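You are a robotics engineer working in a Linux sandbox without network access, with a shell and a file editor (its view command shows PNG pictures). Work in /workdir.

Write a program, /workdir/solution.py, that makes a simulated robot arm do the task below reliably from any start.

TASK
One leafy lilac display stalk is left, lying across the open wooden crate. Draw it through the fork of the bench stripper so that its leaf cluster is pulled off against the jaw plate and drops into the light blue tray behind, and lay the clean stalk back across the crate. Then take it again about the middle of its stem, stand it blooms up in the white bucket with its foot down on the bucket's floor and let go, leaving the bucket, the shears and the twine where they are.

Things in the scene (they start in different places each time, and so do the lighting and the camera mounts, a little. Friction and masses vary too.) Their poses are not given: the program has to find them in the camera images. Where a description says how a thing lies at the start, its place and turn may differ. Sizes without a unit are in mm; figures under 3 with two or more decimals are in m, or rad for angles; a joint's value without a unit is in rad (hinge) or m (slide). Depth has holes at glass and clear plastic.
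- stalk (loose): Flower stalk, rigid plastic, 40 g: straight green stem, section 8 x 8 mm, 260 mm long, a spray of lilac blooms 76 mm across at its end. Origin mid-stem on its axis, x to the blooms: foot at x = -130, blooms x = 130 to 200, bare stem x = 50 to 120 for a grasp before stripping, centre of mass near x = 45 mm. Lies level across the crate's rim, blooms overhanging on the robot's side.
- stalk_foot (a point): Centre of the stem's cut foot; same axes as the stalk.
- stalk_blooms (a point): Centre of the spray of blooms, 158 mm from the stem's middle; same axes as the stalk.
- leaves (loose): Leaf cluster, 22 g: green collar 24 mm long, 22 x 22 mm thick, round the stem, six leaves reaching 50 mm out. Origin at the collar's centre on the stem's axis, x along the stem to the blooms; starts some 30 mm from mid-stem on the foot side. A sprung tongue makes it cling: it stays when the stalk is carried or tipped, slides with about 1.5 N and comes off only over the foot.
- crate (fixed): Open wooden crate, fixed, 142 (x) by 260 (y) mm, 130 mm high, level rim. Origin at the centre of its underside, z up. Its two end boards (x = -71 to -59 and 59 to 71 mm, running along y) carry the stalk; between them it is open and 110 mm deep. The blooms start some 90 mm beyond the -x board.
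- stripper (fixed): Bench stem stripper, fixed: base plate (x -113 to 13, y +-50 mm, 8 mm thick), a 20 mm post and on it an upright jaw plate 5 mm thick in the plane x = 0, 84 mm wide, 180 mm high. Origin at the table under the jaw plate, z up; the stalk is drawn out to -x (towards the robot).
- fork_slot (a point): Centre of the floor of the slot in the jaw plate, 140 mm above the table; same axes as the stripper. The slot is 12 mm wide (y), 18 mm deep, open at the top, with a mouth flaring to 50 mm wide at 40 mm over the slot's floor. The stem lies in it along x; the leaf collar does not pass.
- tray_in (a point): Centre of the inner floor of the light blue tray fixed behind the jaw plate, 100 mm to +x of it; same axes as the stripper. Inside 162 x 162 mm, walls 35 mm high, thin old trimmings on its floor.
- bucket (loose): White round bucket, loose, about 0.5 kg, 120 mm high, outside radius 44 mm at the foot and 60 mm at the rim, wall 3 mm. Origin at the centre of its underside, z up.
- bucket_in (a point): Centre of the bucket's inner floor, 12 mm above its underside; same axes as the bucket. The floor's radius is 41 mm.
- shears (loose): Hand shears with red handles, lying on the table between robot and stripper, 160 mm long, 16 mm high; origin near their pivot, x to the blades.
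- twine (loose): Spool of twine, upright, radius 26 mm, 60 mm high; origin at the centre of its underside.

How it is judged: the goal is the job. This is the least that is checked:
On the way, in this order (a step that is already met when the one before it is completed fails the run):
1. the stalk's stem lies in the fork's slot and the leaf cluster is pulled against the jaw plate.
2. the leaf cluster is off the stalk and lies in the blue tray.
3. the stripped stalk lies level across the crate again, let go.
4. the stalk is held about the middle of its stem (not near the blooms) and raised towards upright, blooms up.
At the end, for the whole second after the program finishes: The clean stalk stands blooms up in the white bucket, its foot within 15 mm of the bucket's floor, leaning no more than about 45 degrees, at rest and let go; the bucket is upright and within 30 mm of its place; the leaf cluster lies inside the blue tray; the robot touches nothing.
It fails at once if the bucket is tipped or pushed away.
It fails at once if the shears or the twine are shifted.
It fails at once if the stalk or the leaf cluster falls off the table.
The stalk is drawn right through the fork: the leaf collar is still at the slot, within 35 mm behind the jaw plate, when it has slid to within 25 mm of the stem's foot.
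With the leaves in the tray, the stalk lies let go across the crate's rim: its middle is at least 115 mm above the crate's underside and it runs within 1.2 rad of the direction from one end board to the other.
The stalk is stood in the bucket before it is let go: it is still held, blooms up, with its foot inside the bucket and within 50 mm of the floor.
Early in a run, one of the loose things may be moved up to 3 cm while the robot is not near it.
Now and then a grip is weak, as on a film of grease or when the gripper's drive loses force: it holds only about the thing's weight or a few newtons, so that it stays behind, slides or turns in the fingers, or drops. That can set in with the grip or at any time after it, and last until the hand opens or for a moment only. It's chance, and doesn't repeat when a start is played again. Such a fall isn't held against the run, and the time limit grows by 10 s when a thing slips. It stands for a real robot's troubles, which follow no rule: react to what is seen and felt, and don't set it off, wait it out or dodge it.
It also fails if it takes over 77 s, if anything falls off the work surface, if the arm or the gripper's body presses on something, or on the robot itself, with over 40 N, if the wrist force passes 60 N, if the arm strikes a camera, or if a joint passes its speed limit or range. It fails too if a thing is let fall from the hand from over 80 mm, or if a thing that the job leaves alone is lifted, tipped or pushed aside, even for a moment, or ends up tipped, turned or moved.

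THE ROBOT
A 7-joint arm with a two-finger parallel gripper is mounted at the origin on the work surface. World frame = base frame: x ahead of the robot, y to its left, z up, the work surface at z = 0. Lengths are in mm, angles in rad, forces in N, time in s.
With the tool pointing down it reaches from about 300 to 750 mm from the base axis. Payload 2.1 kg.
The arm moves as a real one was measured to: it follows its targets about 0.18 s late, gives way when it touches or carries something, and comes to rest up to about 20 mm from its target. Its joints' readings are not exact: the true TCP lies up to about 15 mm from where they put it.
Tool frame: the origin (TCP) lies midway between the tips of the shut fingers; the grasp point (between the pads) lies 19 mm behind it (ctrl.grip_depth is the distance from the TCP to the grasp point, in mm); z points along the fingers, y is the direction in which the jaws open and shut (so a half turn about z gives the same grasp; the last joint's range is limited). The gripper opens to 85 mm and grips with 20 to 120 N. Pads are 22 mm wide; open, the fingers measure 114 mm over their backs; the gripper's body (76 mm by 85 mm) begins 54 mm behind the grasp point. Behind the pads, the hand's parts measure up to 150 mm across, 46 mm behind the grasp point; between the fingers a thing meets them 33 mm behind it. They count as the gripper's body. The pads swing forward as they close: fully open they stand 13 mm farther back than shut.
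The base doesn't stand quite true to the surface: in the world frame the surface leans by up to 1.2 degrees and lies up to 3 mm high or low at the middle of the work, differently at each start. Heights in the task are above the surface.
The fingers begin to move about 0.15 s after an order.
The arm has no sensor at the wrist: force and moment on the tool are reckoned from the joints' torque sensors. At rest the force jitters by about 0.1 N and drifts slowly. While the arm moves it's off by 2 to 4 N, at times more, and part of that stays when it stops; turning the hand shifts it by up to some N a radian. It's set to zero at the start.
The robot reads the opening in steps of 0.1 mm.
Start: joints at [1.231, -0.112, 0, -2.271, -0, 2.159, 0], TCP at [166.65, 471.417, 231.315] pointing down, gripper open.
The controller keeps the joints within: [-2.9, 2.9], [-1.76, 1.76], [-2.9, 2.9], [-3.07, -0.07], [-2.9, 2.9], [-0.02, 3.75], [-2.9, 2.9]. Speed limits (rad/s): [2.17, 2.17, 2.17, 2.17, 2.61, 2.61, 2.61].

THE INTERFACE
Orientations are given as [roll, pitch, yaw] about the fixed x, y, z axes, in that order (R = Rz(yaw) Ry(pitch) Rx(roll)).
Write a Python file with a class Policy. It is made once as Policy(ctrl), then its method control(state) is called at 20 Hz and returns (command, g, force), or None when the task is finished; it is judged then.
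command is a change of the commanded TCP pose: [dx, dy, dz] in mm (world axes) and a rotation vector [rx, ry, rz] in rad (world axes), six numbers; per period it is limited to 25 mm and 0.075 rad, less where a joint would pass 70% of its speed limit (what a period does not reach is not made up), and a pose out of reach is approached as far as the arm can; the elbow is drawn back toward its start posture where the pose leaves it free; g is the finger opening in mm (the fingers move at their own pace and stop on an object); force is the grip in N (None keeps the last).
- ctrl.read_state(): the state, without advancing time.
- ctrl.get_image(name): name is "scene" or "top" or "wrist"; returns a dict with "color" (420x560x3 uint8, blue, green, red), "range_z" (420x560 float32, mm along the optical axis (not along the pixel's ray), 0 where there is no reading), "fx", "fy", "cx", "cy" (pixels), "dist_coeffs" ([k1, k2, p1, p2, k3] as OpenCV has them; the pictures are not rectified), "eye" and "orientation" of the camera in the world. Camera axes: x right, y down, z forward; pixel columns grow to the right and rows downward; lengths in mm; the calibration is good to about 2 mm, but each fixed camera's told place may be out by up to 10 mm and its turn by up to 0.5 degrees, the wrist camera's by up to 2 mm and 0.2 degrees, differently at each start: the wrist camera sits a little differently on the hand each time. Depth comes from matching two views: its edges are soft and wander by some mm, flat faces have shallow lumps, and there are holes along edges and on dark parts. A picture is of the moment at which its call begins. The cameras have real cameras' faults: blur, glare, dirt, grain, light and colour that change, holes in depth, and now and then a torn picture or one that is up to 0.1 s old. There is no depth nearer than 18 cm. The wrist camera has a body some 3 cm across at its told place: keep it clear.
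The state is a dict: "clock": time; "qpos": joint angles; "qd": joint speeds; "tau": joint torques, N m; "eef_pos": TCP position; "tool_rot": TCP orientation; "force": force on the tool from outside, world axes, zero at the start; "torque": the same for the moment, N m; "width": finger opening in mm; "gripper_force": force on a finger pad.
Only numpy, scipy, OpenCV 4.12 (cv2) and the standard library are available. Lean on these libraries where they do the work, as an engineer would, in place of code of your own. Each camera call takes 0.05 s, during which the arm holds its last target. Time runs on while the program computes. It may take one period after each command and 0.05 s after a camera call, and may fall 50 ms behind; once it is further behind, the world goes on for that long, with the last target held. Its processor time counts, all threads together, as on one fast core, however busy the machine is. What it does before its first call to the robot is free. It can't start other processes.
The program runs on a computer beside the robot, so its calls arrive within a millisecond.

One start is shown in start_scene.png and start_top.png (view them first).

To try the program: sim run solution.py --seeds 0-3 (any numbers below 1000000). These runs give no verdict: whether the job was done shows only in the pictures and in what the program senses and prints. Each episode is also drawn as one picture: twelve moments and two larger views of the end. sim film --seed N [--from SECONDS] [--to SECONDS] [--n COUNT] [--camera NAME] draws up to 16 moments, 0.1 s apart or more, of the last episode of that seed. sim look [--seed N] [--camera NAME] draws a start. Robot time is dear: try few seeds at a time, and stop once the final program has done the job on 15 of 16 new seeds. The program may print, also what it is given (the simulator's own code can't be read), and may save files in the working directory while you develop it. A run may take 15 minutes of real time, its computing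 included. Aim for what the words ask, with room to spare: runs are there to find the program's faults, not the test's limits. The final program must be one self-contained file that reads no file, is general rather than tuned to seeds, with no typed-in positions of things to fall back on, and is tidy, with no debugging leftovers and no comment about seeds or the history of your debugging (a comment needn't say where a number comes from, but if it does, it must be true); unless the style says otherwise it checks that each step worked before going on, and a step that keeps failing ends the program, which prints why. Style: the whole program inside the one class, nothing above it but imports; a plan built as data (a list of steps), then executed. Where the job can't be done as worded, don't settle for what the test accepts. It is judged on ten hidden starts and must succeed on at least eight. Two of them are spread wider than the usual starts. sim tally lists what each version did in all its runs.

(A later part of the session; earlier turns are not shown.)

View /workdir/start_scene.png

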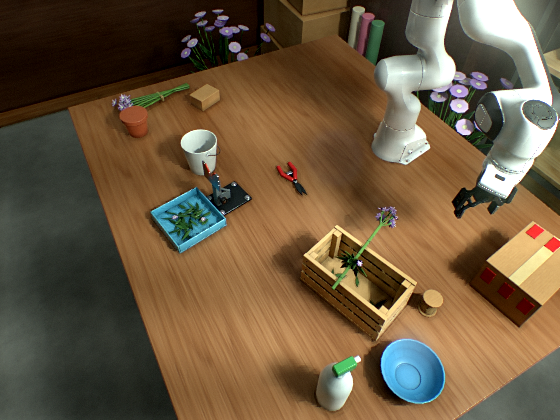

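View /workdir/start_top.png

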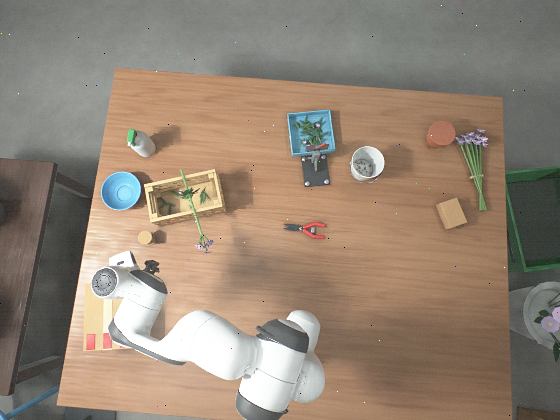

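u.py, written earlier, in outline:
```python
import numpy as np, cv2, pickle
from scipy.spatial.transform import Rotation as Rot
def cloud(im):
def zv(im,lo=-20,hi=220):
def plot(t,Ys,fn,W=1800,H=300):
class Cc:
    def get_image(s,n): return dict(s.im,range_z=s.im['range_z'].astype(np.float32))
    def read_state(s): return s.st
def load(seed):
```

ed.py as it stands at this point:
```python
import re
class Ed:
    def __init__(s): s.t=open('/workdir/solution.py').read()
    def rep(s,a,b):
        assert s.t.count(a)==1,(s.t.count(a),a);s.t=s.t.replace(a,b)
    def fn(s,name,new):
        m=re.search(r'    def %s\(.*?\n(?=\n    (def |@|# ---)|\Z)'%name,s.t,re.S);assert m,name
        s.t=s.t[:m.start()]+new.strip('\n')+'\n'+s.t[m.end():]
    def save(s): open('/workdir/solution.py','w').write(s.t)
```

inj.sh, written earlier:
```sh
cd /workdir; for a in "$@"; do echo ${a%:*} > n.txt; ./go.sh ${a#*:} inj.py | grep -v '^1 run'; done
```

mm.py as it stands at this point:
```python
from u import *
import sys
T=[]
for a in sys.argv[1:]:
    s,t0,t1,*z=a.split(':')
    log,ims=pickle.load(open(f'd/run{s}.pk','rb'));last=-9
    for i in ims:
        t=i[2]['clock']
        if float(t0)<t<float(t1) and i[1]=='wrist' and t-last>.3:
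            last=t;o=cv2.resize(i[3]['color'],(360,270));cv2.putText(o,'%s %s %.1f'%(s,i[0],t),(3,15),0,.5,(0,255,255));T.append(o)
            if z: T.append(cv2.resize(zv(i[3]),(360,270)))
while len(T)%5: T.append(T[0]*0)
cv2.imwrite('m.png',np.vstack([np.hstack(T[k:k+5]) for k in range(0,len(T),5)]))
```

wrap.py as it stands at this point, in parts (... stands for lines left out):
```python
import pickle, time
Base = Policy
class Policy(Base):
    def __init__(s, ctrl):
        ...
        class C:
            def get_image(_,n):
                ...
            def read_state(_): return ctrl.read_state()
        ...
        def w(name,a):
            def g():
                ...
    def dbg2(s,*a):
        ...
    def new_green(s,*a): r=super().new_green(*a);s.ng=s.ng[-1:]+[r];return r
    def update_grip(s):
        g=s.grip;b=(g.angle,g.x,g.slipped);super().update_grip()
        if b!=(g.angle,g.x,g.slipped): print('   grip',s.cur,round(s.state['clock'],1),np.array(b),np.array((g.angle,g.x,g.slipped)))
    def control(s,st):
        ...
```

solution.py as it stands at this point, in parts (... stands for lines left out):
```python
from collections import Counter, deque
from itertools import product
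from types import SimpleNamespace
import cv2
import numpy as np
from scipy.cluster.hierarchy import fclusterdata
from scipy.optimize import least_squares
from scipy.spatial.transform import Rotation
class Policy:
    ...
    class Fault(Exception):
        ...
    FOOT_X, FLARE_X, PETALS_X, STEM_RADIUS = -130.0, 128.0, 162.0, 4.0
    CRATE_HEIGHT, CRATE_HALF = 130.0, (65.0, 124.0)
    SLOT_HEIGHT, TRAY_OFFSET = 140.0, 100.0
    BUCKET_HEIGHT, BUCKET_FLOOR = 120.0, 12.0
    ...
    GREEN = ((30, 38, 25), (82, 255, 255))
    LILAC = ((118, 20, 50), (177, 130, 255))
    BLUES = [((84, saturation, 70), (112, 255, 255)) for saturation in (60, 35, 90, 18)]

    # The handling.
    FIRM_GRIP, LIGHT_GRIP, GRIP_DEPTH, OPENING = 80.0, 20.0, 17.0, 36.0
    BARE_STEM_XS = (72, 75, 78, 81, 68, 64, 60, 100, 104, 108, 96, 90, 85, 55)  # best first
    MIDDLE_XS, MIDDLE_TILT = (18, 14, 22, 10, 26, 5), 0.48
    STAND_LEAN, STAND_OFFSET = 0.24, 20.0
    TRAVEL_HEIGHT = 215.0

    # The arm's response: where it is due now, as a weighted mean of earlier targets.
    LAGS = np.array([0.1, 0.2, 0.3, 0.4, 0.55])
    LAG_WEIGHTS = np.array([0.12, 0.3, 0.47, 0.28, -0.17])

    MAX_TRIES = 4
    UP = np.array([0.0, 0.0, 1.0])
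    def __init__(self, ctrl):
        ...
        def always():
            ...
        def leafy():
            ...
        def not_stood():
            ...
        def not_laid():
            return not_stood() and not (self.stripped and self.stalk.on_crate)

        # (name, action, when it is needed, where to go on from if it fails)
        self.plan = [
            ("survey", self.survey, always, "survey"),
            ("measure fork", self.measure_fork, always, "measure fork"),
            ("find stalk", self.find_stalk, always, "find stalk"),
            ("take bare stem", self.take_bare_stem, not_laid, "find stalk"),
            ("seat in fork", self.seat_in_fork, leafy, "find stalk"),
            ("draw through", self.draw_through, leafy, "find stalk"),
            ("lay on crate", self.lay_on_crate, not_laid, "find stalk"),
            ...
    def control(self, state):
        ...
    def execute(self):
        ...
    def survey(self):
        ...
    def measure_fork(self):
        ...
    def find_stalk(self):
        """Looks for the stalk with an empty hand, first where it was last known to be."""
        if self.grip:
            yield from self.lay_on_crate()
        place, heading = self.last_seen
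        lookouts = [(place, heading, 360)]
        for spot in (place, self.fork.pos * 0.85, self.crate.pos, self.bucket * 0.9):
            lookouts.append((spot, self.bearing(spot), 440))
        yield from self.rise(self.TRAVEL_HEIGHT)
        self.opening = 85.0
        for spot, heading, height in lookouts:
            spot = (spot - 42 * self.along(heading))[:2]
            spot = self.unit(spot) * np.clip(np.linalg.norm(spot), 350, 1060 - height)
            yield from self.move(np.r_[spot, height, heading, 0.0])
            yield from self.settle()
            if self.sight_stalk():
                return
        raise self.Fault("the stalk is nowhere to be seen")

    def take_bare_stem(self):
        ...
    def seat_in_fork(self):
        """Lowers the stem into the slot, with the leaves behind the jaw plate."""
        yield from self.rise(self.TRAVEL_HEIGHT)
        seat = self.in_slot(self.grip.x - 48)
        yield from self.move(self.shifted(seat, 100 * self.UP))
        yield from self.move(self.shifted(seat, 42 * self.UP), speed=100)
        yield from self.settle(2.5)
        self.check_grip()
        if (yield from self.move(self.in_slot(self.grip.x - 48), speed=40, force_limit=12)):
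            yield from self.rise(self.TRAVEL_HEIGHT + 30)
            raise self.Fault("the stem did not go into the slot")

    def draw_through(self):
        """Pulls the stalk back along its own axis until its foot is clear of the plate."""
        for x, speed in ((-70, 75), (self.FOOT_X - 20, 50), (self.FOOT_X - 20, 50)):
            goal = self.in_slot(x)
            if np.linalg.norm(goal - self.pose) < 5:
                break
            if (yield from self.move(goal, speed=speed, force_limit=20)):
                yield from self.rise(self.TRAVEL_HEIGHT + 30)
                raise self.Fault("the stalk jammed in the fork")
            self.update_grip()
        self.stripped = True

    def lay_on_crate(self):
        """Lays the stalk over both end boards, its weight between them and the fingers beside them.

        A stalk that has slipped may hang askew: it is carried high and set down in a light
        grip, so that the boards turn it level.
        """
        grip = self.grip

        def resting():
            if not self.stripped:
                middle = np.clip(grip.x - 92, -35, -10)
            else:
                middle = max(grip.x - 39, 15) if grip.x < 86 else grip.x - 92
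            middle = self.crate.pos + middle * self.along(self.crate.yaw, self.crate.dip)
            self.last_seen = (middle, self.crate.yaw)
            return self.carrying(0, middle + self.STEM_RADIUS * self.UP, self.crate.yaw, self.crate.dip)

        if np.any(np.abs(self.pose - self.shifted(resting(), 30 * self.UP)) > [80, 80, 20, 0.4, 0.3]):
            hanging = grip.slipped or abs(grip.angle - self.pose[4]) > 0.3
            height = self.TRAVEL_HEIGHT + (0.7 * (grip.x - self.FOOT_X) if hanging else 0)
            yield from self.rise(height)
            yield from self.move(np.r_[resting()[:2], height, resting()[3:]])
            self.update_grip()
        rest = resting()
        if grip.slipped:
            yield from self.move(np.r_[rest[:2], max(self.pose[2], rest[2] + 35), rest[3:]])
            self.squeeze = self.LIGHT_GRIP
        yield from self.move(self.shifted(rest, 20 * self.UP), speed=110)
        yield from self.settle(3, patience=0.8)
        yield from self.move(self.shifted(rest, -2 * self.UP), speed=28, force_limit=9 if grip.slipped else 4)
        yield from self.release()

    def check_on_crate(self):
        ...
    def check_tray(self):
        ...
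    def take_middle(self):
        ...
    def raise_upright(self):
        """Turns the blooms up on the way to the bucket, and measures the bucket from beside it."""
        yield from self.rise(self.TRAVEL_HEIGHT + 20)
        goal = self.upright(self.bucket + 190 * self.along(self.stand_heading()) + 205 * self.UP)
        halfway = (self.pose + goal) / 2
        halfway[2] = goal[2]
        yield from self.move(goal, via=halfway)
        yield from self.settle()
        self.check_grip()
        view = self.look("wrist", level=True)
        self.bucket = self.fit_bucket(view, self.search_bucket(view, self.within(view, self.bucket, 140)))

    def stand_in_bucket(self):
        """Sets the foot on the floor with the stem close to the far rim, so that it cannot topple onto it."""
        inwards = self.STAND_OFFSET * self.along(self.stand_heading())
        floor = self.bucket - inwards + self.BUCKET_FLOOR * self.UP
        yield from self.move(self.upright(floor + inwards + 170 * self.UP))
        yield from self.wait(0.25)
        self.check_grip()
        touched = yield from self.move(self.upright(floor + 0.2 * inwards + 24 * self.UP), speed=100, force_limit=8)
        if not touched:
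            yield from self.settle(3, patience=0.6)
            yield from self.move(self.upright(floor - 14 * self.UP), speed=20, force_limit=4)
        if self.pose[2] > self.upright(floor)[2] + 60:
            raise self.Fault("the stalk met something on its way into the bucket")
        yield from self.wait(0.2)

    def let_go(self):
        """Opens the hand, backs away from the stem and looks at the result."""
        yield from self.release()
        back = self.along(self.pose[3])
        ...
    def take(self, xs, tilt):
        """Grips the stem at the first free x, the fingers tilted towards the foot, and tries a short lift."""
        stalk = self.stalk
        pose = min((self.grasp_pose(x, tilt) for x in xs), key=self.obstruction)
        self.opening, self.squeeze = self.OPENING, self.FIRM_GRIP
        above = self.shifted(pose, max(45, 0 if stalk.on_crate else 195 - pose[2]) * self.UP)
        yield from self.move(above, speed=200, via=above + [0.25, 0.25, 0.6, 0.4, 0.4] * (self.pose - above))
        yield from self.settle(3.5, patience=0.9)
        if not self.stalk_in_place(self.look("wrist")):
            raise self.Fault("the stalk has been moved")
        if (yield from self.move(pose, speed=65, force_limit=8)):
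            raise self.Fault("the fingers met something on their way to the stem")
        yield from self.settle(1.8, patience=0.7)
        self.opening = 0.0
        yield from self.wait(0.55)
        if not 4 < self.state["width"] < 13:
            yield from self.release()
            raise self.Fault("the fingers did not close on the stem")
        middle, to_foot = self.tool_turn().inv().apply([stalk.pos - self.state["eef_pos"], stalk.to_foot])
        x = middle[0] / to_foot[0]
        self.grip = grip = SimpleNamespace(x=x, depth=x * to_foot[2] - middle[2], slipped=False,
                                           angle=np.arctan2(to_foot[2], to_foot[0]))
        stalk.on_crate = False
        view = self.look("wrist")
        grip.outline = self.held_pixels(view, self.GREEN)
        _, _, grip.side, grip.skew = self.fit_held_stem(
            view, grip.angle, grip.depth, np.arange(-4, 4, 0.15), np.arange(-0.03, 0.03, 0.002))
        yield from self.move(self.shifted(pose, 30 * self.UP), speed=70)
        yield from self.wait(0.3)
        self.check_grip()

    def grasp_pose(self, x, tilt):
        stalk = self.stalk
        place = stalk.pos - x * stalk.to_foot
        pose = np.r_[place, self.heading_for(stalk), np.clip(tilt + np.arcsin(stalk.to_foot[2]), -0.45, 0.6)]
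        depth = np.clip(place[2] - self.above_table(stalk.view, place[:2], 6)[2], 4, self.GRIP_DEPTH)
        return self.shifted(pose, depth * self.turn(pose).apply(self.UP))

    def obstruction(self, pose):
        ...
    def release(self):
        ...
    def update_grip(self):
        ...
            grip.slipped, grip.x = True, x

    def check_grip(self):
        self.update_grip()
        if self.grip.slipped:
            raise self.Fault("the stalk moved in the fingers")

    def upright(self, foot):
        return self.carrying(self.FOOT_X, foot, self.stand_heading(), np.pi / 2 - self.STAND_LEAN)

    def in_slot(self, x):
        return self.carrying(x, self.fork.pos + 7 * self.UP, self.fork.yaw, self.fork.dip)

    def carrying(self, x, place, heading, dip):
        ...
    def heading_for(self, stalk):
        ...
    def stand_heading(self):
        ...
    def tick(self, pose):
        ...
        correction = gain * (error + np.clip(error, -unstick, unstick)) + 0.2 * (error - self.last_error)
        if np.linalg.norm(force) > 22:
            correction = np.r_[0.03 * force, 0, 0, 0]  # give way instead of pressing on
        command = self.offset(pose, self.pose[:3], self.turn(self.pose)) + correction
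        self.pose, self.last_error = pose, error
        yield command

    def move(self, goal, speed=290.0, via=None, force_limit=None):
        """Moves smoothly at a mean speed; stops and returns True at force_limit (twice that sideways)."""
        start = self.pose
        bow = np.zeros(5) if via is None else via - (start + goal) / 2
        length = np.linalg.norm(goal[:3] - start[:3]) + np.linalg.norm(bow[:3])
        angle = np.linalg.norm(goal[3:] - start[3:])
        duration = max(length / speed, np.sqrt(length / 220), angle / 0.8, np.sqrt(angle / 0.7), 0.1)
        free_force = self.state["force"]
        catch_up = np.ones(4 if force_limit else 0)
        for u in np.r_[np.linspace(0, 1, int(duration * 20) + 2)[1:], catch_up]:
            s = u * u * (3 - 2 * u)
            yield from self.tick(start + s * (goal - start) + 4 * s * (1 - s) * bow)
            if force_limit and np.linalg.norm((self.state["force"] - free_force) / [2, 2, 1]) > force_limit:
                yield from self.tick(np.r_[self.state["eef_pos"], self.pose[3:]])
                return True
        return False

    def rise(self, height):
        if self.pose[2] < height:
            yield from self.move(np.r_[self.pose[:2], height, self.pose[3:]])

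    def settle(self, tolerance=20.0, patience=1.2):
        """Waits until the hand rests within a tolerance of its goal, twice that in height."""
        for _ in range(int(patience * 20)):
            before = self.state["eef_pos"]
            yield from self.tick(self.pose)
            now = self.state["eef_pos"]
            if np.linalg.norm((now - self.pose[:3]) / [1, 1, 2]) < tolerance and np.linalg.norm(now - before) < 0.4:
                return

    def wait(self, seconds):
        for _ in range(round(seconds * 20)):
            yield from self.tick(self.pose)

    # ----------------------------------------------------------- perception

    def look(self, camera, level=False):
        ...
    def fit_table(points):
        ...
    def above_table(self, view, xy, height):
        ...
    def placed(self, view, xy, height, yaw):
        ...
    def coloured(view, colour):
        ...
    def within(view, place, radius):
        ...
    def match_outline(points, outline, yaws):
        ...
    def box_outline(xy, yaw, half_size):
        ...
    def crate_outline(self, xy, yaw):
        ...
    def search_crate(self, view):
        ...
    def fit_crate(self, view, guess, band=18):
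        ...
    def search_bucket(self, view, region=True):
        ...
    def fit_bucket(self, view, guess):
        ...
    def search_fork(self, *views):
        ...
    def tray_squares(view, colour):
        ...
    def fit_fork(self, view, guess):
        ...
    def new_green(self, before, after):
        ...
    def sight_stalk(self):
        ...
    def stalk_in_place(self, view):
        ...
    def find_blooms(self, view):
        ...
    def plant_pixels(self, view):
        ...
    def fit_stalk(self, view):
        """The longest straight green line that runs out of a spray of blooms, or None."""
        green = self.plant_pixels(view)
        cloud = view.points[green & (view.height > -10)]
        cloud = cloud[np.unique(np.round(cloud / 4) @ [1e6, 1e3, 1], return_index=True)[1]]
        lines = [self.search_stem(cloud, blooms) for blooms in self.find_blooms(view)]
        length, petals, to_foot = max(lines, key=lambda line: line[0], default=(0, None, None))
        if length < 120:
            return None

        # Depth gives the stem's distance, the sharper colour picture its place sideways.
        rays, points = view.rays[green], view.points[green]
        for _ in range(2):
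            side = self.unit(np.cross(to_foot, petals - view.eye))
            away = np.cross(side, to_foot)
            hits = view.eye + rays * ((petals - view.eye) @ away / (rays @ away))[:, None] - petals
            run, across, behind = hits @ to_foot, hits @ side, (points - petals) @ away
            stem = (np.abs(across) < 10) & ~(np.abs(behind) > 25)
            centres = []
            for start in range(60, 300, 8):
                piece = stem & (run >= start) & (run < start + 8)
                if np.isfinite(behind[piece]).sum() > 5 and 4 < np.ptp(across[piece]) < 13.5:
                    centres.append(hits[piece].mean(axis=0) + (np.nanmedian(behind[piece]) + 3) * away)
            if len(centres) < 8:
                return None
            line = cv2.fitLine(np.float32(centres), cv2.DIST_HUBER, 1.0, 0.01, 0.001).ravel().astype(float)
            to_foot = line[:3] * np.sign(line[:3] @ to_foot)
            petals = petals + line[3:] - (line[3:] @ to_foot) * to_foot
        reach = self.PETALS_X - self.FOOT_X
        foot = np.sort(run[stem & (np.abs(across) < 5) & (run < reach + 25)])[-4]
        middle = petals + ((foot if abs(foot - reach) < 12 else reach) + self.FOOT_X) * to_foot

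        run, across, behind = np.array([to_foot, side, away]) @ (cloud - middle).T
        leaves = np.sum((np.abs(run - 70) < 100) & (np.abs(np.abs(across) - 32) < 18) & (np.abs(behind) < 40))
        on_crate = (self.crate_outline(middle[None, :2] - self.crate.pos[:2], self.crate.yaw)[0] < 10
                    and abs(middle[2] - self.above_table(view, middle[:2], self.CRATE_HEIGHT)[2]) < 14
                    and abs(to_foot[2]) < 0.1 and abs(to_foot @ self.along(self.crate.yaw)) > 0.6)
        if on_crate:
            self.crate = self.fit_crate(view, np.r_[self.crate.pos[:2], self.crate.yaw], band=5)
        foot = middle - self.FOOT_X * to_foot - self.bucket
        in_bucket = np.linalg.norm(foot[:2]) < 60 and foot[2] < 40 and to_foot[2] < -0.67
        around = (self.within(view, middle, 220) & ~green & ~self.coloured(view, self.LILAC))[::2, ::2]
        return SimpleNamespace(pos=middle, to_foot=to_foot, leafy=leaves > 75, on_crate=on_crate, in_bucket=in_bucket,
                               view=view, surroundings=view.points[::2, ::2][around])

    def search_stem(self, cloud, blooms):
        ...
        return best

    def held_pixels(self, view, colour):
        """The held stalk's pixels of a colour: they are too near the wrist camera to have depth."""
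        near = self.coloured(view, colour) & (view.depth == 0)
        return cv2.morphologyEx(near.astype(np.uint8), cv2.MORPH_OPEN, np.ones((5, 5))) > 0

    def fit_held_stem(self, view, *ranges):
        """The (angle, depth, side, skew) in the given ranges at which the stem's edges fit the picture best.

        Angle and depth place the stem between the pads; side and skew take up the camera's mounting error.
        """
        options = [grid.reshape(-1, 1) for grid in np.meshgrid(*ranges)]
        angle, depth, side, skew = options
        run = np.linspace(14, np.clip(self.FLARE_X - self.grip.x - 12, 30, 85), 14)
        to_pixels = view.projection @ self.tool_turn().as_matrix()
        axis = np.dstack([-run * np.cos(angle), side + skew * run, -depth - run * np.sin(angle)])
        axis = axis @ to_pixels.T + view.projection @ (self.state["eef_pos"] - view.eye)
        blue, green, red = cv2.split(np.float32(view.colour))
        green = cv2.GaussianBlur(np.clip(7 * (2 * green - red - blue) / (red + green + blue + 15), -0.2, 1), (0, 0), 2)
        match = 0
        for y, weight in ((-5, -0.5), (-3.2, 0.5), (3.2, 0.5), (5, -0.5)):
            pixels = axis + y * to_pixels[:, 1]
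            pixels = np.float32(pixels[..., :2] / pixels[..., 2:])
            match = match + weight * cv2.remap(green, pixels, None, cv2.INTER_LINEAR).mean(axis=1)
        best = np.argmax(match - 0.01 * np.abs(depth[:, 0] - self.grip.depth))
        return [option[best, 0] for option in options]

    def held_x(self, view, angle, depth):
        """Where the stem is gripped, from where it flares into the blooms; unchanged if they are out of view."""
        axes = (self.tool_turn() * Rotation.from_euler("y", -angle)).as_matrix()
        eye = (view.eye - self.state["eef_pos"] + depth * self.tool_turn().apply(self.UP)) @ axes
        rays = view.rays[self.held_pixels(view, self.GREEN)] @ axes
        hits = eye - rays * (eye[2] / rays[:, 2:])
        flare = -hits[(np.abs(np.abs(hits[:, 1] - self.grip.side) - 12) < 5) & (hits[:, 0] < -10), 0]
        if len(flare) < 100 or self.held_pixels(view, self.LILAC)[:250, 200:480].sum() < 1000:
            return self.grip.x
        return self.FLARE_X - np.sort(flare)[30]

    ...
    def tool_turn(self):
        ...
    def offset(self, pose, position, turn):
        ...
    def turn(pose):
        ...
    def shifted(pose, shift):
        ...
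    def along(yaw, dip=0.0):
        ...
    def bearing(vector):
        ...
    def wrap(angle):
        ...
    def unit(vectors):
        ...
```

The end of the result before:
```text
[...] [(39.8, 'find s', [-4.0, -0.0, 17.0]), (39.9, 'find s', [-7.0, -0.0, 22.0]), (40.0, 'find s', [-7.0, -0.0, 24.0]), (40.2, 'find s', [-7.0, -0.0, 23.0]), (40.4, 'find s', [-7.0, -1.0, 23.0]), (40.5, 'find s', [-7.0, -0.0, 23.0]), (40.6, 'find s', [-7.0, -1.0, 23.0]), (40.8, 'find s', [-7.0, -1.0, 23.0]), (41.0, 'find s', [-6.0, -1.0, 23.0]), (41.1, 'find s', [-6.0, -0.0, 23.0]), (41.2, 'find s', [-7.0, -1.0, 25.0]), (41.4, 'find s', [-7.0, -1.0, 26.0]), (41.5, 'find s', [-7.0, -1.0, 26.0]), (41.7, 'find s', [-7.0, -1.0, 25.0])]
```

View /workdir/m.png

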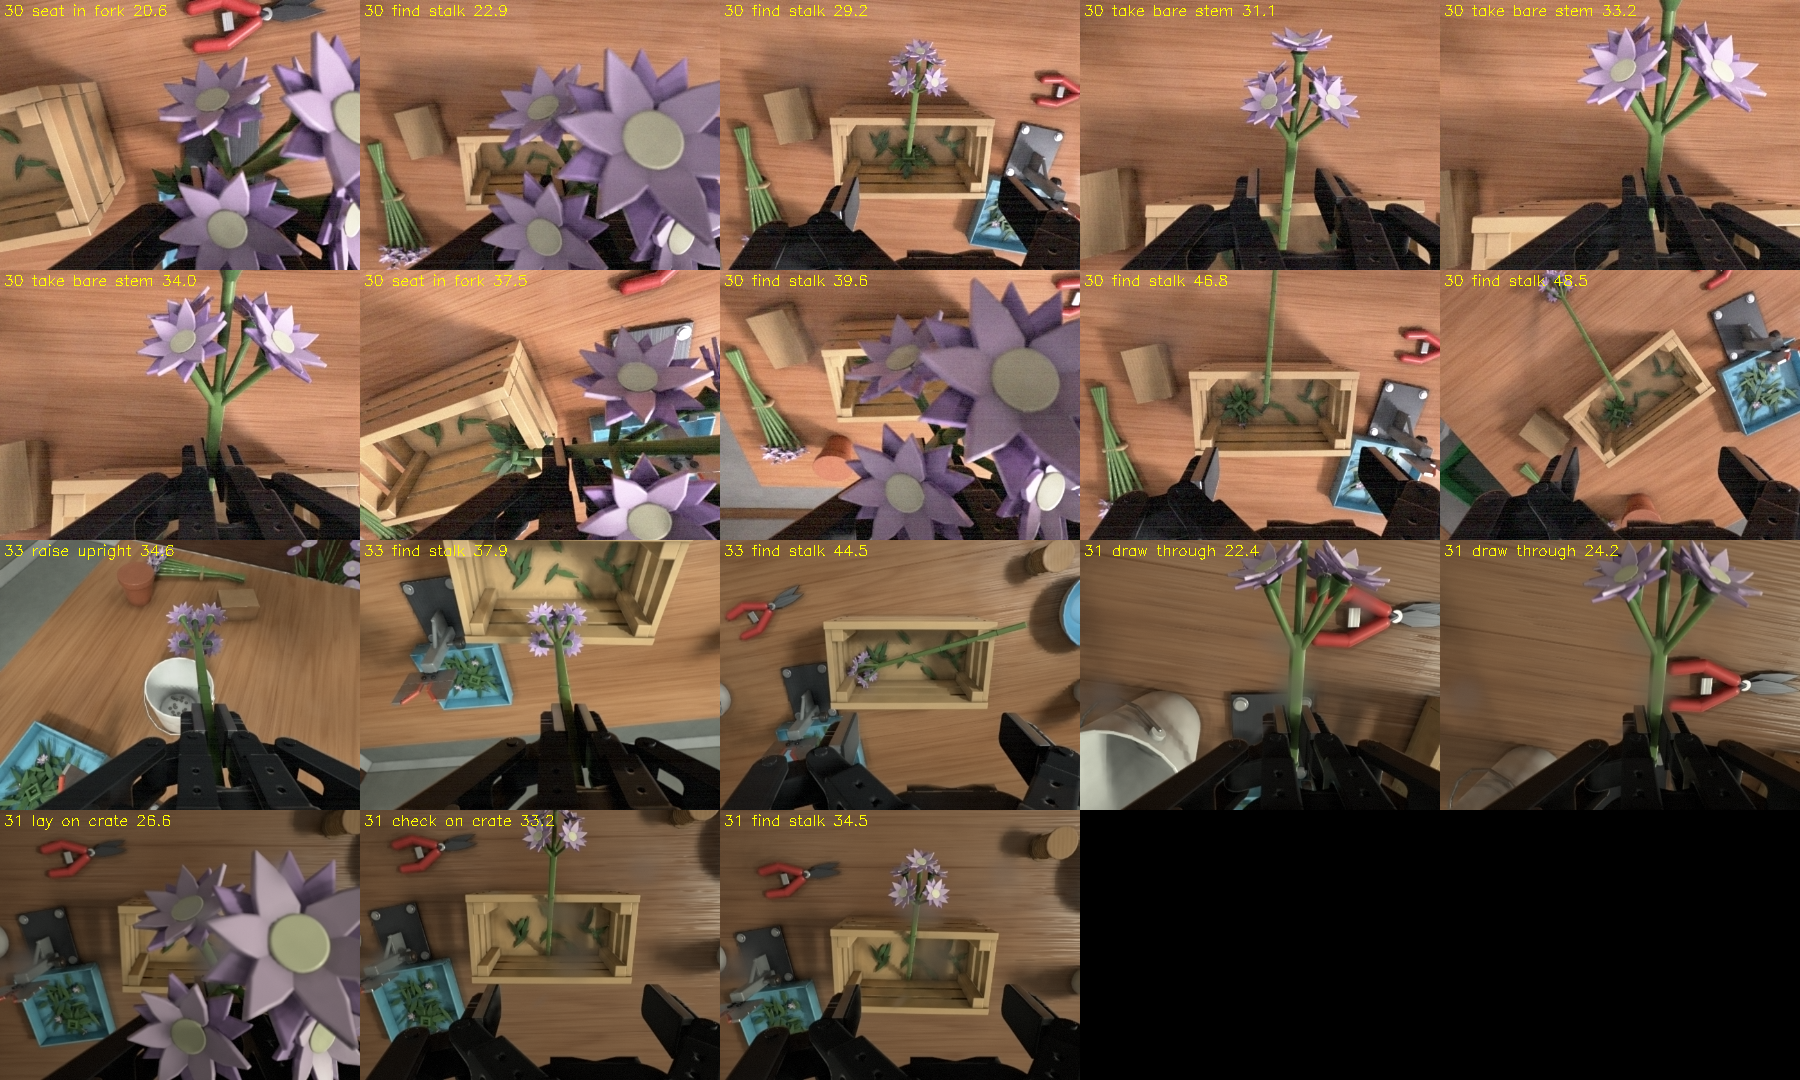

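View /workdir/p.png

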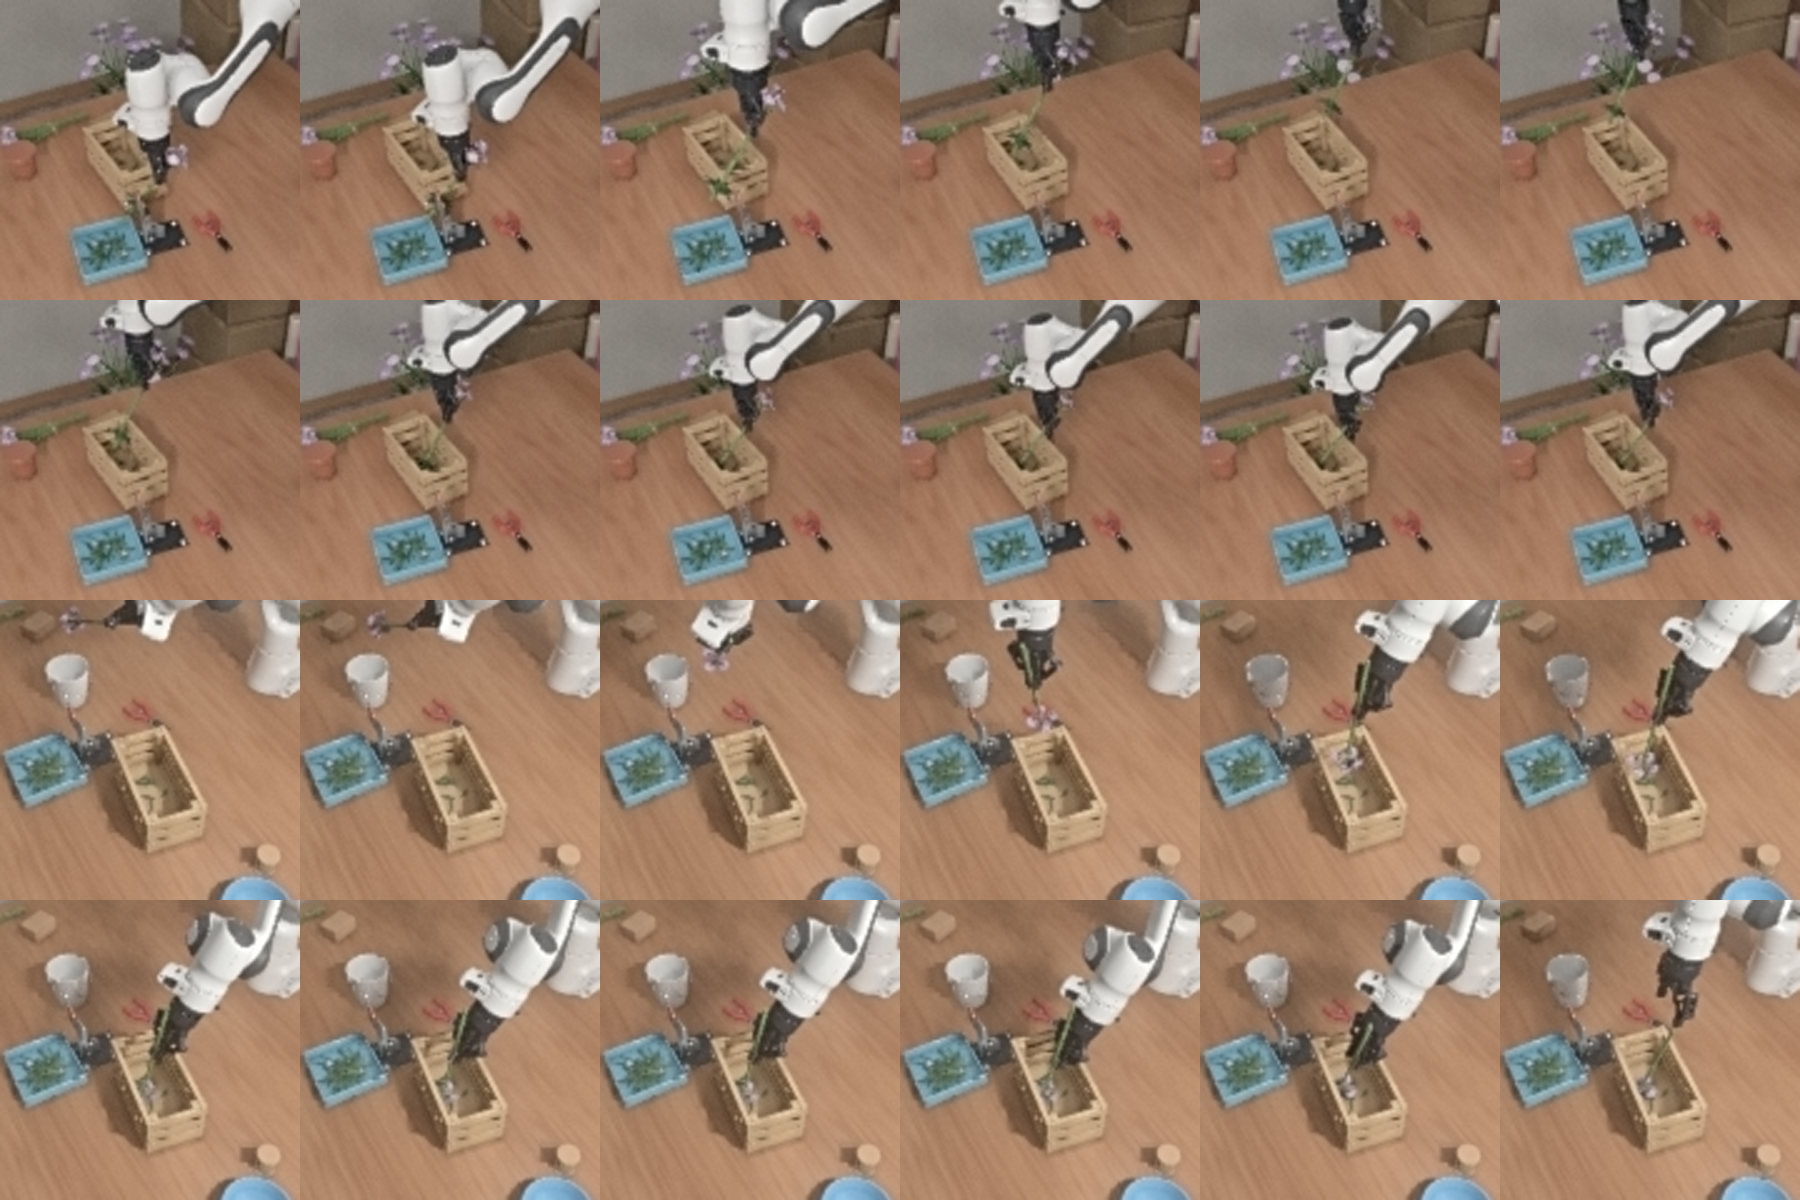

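```bash
cd /workdir; python3 - <<'E'
from u import *
o=[]
for s in [*range(12),20,21,22,23,24,25,32]:
    log,_=pickle.load(open(f'd/run{s}.pk','rb'));F=np.array([l[0]['force'] for l in log]);o.append((np.linalg.norm(F,axis=1).max(),np.linalg.norm(F[10:]-F[:-10],axis=1).max()))
print(np.round(o,1).T)
E
cat > e8.py <<'E'
from ed import *
e=Ed()
e.rep("    TRAVEL_HEIGHT = 215.0\n","    TRAVEL_HEIGHT, BUMP_FORCE = 215.0, 17.0\n    HANGING_ANGLE = 0.95  # how far the foot can swing down before the blooms meet the hand\n")
e.fn('update_grip','''
    def update_grip(self, allowed_turn=0.22):
        """Follows the stalk if two pictures show it moved in the fingers; more than a small turn is a slip."""
        grip = self.grip
        for _ in range(2):
            view = self.look("wrist")
            outline = self.held_pixels(view, self.GREEN)
            angle, x = self.sight_held(view, outline)
            turn, slide = abs(angle - grip.angle), abs(x - grip.x)
            if turn < 0.05 and slide < 14:
                return
        grip.angle, grip.outline = angle, outline
        if turn > allowed_turn or slide >= 14:
            grip.slipped, grip.x = True, x
''')
e.fn('check_grip','''
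    def check_grip(self, allowed_turn=0.22):
        self.update_grip(allowed_turn)
        if self.grip.slipped:
            raise self.Fault("the stalk moved in the fingers")

    def carry_height(self):
        """The hand's height at which the held stalk's lower end clears the things on the table."""
        grip = self.grip
        to_foot, to_blooms = grip.x - self.FOOT_X, self.PETALS_X + 30 - grip.x
        slant = np.sin(grip.angle - self.pose[4])
        return self.TRAVEL_HEIGHT + 0.9 * max(slant * to_foot, -slant * to_blooms, 140 * grip.slipped)
''')
e.rep('''        yield from self.wait(0.3)
        self.check_grip()
''','''        yield from self.wait(0.2)
        self.check_grip(allowed_turn=0.09)
        yield from self.rise(self.carry_height())
        yield from self.wait(0.1)
        self.check_grip()
''')
e.rep("and tries a short lift.","and lifts it in two stages.")
e.rep('''        yield from self.rise(self.TRAVEL_HEIGHT)
        seat = self.in_slot(self.grip.x - 48)
        yield from self.move(self.shifted(seat, 100 * self.UP))
        yield from self.move(self.shifted(seat, 42 * self.UP), speed=100)
''','''        x = self.grip.x - 48
        yield from self.move(self.shifted(self.in_slot(x), 100 * self.UP))
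        self.check_grip()
        yield from self.move(self.shifted(self.in_slot(x), 42 * self.UP), speed=100)
''')
e.rep('''self.in_slot(self.grip.x - 48), speed=40, force_limit=12)):
            yield from self.rise(self.TRAVEL_HEIGHT + 30)
''','''self.in_slot(x), speed=40, force_limit=12)):
''')
e.rep('''                yield from self.rise(self.TRAVEL_HEIGHT + 30)
''','')
e.rep('''        yield from self.rise(self.TRAVEL_HEIGHT + 20)
''','')
e.rep("halfway[2] = goal[2]","halfway[2] = goal[2] + 15")
e.fn('lay_on_crate','''
    def lay_on_crate(self):
        """Lays the stalk over both end boards; one that has slipped is held lightly, so that they turn it level."""
        self.update_grip()
        if np.any(np.abs(self.pose - self.shifted(self.on_boards(), 60 * self.UP)) > [40, 40, 50, 0.4, 0.3]):
            height = self.carry_height()
            yield from self.rise(height)
            yield from self.move(np.r_[self.on_boards()[:2], height, self.on_boards()[3:]])
            self.update_grip()
        rest = self.on_boards()
        if self.grip.slipped:
            yield from self.rise(self.carry_height() if abs(rest[4] - self.pose[4]) > 0.3 else rest[2] + 30)
            yield from self.move(np.r_[rest[:2], self.pose[2], rest[3:]])
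            self.squeeze = self.LIGHT_GRIP
        if not (yield from self.move(self.shifted(rest, 20 * self.UP), speed=110, force_limit=12)):
            yield from self.settle(3, patience=0.8)
        yield from self.move(self.shifted(rest, -2 * self.UP), speed=28, force_limit=8 if self.grip.slipped else 4)
        self.last_seen = (rest[:3] + self.grip.x * self.along(self.crate.yaw), self.crate.yaw)
        yield from self.release()
''')
e.rep('''    def upright(self, foot):
''','''    def on_boards(self):
        """The hand pose that lays the stalk with its weight and leaves between the boards, the fingers beside them."""
        grip, crate = self.grip, self.crate
        if not self.stripped:
            middle = np.clip(grip.x - 92, -35, -10)
        elif grip.x < 86:
            middle = max(grip.x - 39, 3)
        else:
            middle = grip.x - 92
        place = crate.pos + (middle - grip.x) * self.along(crate.yaw, crate.dip) + self.STEM_RADIUS * self.UP
        tilt = self.reachable_tilt(place, grip.angle - crate.dip)
        return self.carrying(grip.x, place, crate.yaw, grip.angle - tilt)

    @staticmethod
    def reachable_tilt(place, tilt):
        """Limits a tilt; pointing the fingers back at the base costs reach."""
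        return np.clip(tilt, np.interp(np.hypot(*place[:2]), [560, 760], [-0.75, 0.0]), 0.55)

    def upright(self, foot):
''')
e.rep("np.clip(tilt + np.arcsin(stalk.to_foot[2]), -0.45, 0.6)","self.reachable_tilt(place, tilt + np.arcsin(stalk.to_foot[2]))")
e.rep('''    def fit_held_stem(self''','''    def sight_held(self, view, outline):
        """The held stalk's angle in the fingers, and where along it they grip."""
        grip = self.grip
        areas = outline.sum(), grip.outline.sum()
        if np.sum(outline & grip.outline) > max(0.82 * min(areas), 0.2 * max(areas)):
            return grip.angle, self.held_x(view, grip.angle, grip.depth)
        if self.held_pixels(view, self.LILAC)[:300].sum() > 30000:
            return self.HANGING_ANGLE, grip.x
        for blooms in self.find_blooms(view):  # swung so far from the camera that they have depth
            x, y, z = self.tool_turn().inv().apply(self.state["eef_pos"] - blooms) - [0, 0, grip.depth]
            if abs(y) < 25 and np.hypot(x, z) < self.PETALS_X - grip.x + 30:
                return np.arctan2(z, x), self.PETALS_X - np.hypot(x, z)
        angle, depth, _, _ = self.fit_held_stem(
            view, np.arange(-1.1, 1.0, 0.02), grip.depth + np.arange(-16, 17, 4), grip.side, grip.skew)
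        return angle, self.held_x(view, angle, depth)

    def fit_held_stem(self''')
e.rep("if len(flare) < 100 or self","if angle > 0.65 or len(flare) < 100 or self")
e.fn('move','''
    def move(self, goal, speed=290.0, via=None, force_limit=None):
        """Moves smoothly at a mean speed; stops and returns True at force_limit (twice that sideways).

        Without a limit no touch is expected, and a carried stalk bumping into something is a fault.
        """
        start = self.pose
        bow = np.zeros(5) if via is None else via - (start + goal) / 2
        length = np.linalg.norm(goal[:3] - start[:3]) + np.linalg.norm(bow[:3])
        angle = np.linalg.norm(goal[3:] - start[3:])
        duration = max(length / speed, np.sqrt(length / 220), angle / 0.8, np.sqrt(angle / 0.7), 0.1)
        free_force = self.state["force"]
        catch_up = np.ones(4 if force_limit else 0)
        for u in np.r_[np.linspace(0, 1, int(duration * 20) + 2)[1:], catch_up]:
            s = u * u * (3 - 2 * u)
            yield from self.tick(start + s * (goal - start) + 4 * s * (1 - s) * bow)
            force = self.state["force"]
            if force_limit:
                if np.linalg.norm((force - free_force) / [2, 2, 1]) > force_limit:
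                    yield from self.halt()
                    return True
            elif self.grip and np.linalg.norm(force) > max(self.BUMP_FORCE, np.linalg.norm(free_force) + 10):
                yield from self.halt()
                raise self.Fault("the stalk caught on something")
        return False

    def halt(self):
        """Takes the target back to where the hand is."""
        here = np.r_[self.state["eef_pos"], self.pose[3:]]
        for pose in np.linspace(self.pose, here, int(np.linalg.norm(here - self.pose) / 22) + 2)[1:]:
            yield from self.tick(pose)
''')
e.rep('''                    and abs(to_foot[2]) < 0.1 and''','''                    and (middle - self.crate.pos) @ to_foot < 52 and abs(to_foot[2]) < 0.1
                    and''')
e.save()
t=open('wrap.py').read()
t=t.replace("def update_grip(s):","def update_grip(s,*a):").replace("super().update_grip()","super().update_grip(*a)")
open('wrap.py','w').write(t)
E
python3 e8.py; grep -n dbg solution.py; sed -i "s/^CASES=.*/CASES=[('seat in fork',.2,99,7.98),('raise upright',.3,99,7.985),('take bare stem',.1,99,7.98),('draw through',.5,99,7.975)]/" inj.py; bash inj.sh 0:30 1:33 2:34 3:31
```

```text
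[[10.7  7.7  8.   5.9  8.   6.7  7.7 11.2  8.5  6.5  5.5 10.4  8.4  5.2  8.  14.2  5.3 15.7  5.4]
 [ 6.   6.   8.5  5.3  7.   6.7  6.  11.2  5.7  7.1  6.4  9.5  7.9  6.4  6.4 14.8  5.8 13.4  6.3]]
seed 30: ran (65.9 s)
  peaks : {'wrist_N': 21.97, 'joint_speed': 0.65}
    ('seat in fork', 0.2, 99, 7.98)
       grip seat in fork 12.3 [ 0.003 71.194  0.   ] [ 0.95  71.194  1.   ]
    12.3 s: 'seat in fork' failed: the stalk moved in the fingers
    25.6 s: 'take bare stem' failed: the stalk slipped out of the fingers
    Done: the clean stalk stands in the bucket.
    5.3 find stalk ('c', ([-29., 3.]), True) | 11.0 take bare stem [71.194 16.476] | 20.8 find stalk ('c', ([-16., 3.]), True) | 27.5 find stalk ('c', ([-15., 3.]), True) | 32.5 take bare stem [73.753 17.886] | 47.5 check on crate ('c', ([33.,3.]), True) | 47.6 check tray [1245.0.790.0.] | 53.1 take middle [15.287 16.689] | 61.1 stand in bucket 2.3 | 64.5 let go ('lean', 41.5, ([ -8., -37.,14.]))
seed 30 drawn, picture: /workdir/pics/film_37_30.png
seed 33: ran (85.88 s, 0.12 s of it while the program computed)
  peaks : {'wrist_N': 6.08, 'joint_speed': 0.71}
    ('raise upright', 0.3, 99, 7.985)
       grip take bare stem 10.2 [ 0.003 72.512  0.   ] [-0.86 55.4   1.  ]
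    10.2 s: 'take bare stem' failed: the stalk moved in the fingers
    10.2 s: 'find stalk' failed: the stalk slipped out of the fingers
       grip raise upright 42.3 [ 0.486 14.41   0.   ] [-1.375 -3.734  1.   ]
    42.3 s: 'raise upright' failed: the stalk moved in the fingers
       grip find stalk 45.1 [-1.375 -3.734  1.   ] [ 0.94  -3.734  1.   ]
    5.2 find stalk ('c', ([-28., 5.]), True) | 12.1 find stalk ('c', ([-27., 5.]), True) | 17.8 take bare stem [70.444 17.98 ] | 32.5 check on crate ('c', ([30.,4.]), True) | 32.7 check tray [731. 0. 958. 0.] | 38.4 take middle [14.41 16.36] | 53.0 find stalk ('c', ([184., -70.]), False) | 59.8 take bare stem [71.906 16.865] | 66.0 check on crate ('c', ([41.,3.]), True) | 71.7 take middle [14.719 16.614]
    Done: the clean stalk stands in the bucket.
    5.2 find stalk ('c', ([-28., 5.]), True) | 12.1 find stalk ('c', ([-27., 5.]), True) | 17.8 take bare stem [70.444 17.98 ] | 32.5 check on crate ('c', ([30.,4.]), True) | 32.7 check tray [731. 0. 958. 0.] | 38.4 take middle [14.41 16.36] | 53.0 find stalk ('c', ([184., -70.]), False) | 59.8 take bare stem [71.906 16.865] | 66.0 check on crate ('c', ([41.,3.]), True) | 71.7 take middle [14.719 16.614] | 81.1 stand in bucket -4.5 | 84.5 let go ('lean', 40.4, ([-5., 35., 18.]))
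seed 33 drawn, picture: /workdir/pics/film_38_33.png
seed 34: ran (54.2 s)
  peaks : {'wrist_N': 7.97, 'joint_speed': 0.61}
    ('take bare stem', 0.1, 99, 7.98)
       grip take bare stem 9.6 [ 0.008 71.71   0.   ] [ 0.2   72.101  1.   ]
    9.6 s: 'take bare stem' failed: the stalk moved in the fingers
    Done: the clean stalk stands in the bucket.
    4.8 find stalk ('c', ([-24., 3.]), True) | 14.8 find stalk ('c', ([-21., 4.]), True) | 20.1 take bare stem [72.886 15.88 ] | 35.5 check on crate ('c', ([33.,4.]), True) | 35.6 check tray [1077.0.869.0.] | 41.2 take middle [14.966 16.973] | 49.5 stand in bucket 1.2 | 52.9 let go ('lean', 41.0, ([ -1., -25.,28.]))
seed 34 drawn, picture: /workdir/pics/film_39_34.png
seed 31: ran (66.88 s, 0.08 s of it while the program computed)
  peaks : {'wrist_N': 16.47, 'joint_speed': 0.66}
    ('draw through', 0.5, 99, 7.975)
       grip draw through 18.6 [ 0.004 72.482  0.   ] [ 0.16  72.482  0.   ]
    20.8 s: 'lay on crate' failed: the stalk caught on something
       grip find stalk 20.8 [ 0.16  72.482  0.   ] [ -0.04  111.906   1.   ]
       grip find stalk 22.3 [ -0.04  111.906   1.   ] [  0.95  111.906   1.   ]
    37.7 s: 'find stalk' failed: the stalk is nowhere to be seen
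    47.0 s: 'find stalk' failed: the stalk is nowhere to be seen
    56.2 s: 'find stalk' failed: the stalk is nowhere to be seen
    65.5 s: 'find stalk' failed: the stalk is nowhere to be seen
    Stopping: 'find stalk' keeps failing.
    5.2 find stalk ('c', ([-32., 3.]), True) | 10.8 take bare stem [72.482 16.076]
seed 31 drawn, picture: /workdir/pics/film_40_31.png
```

```bash
cd /workdir; python3 mm.py 31:18:38 33:42:54 30:14:21;  sim film --seed 31 --from 18.6 --to 28 --n 12 --camera scene; python3 - <<'E'
from u import *
import glob
for s in (30,31):
    log,_=pickle.load(open(f'd/run{s}.pk','rb'));print([(round(l[0]['clock'],1),l[3][:6],round(l[0]['eef_pos'][2]),l[0]['force'].round().tolist()) for l in log if np.linalg.norm(l[0]['force'])>12][::3])
a=cv2.imread(sorted(glob.glob(f'pics/part_*_31.png'))[-1])
T=[cv2.resize(a[r*225:,c*300:][70:190,100:220],(300,300),interpolation=cv2.INTER_CUBIC) for r in range(3) for c in range(4)]
cv2.imwrite('m.png',np.vstack([cv2.imread('m.png')]+[np.hstack(T[k:k+6]) for k in range(0,12,6)]))
E
```

View /workdir/m.png

```text
picture: /workdir/pics/part_5_31.png
[(12.3, 'find s', 239, [-3.0, -12.0, -3.0]), (12.6, 'find s', 241, [-6.0, -15.0, -5.0]), (12.8, 'find s', 246, [-8.0, -19.0, -8.0]), (12.9, 'find s', 264, [-10.0, -19.0, -5.0])]
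[(20.4, 'lay on', 242, [-3.0, -12.0, 2.0]), (20.6, 'lay on', 244, [-3.0, -17.0, 5.0]), (20.8, 'find s', 245, [-6.0, -13.0, 6.0])]
```

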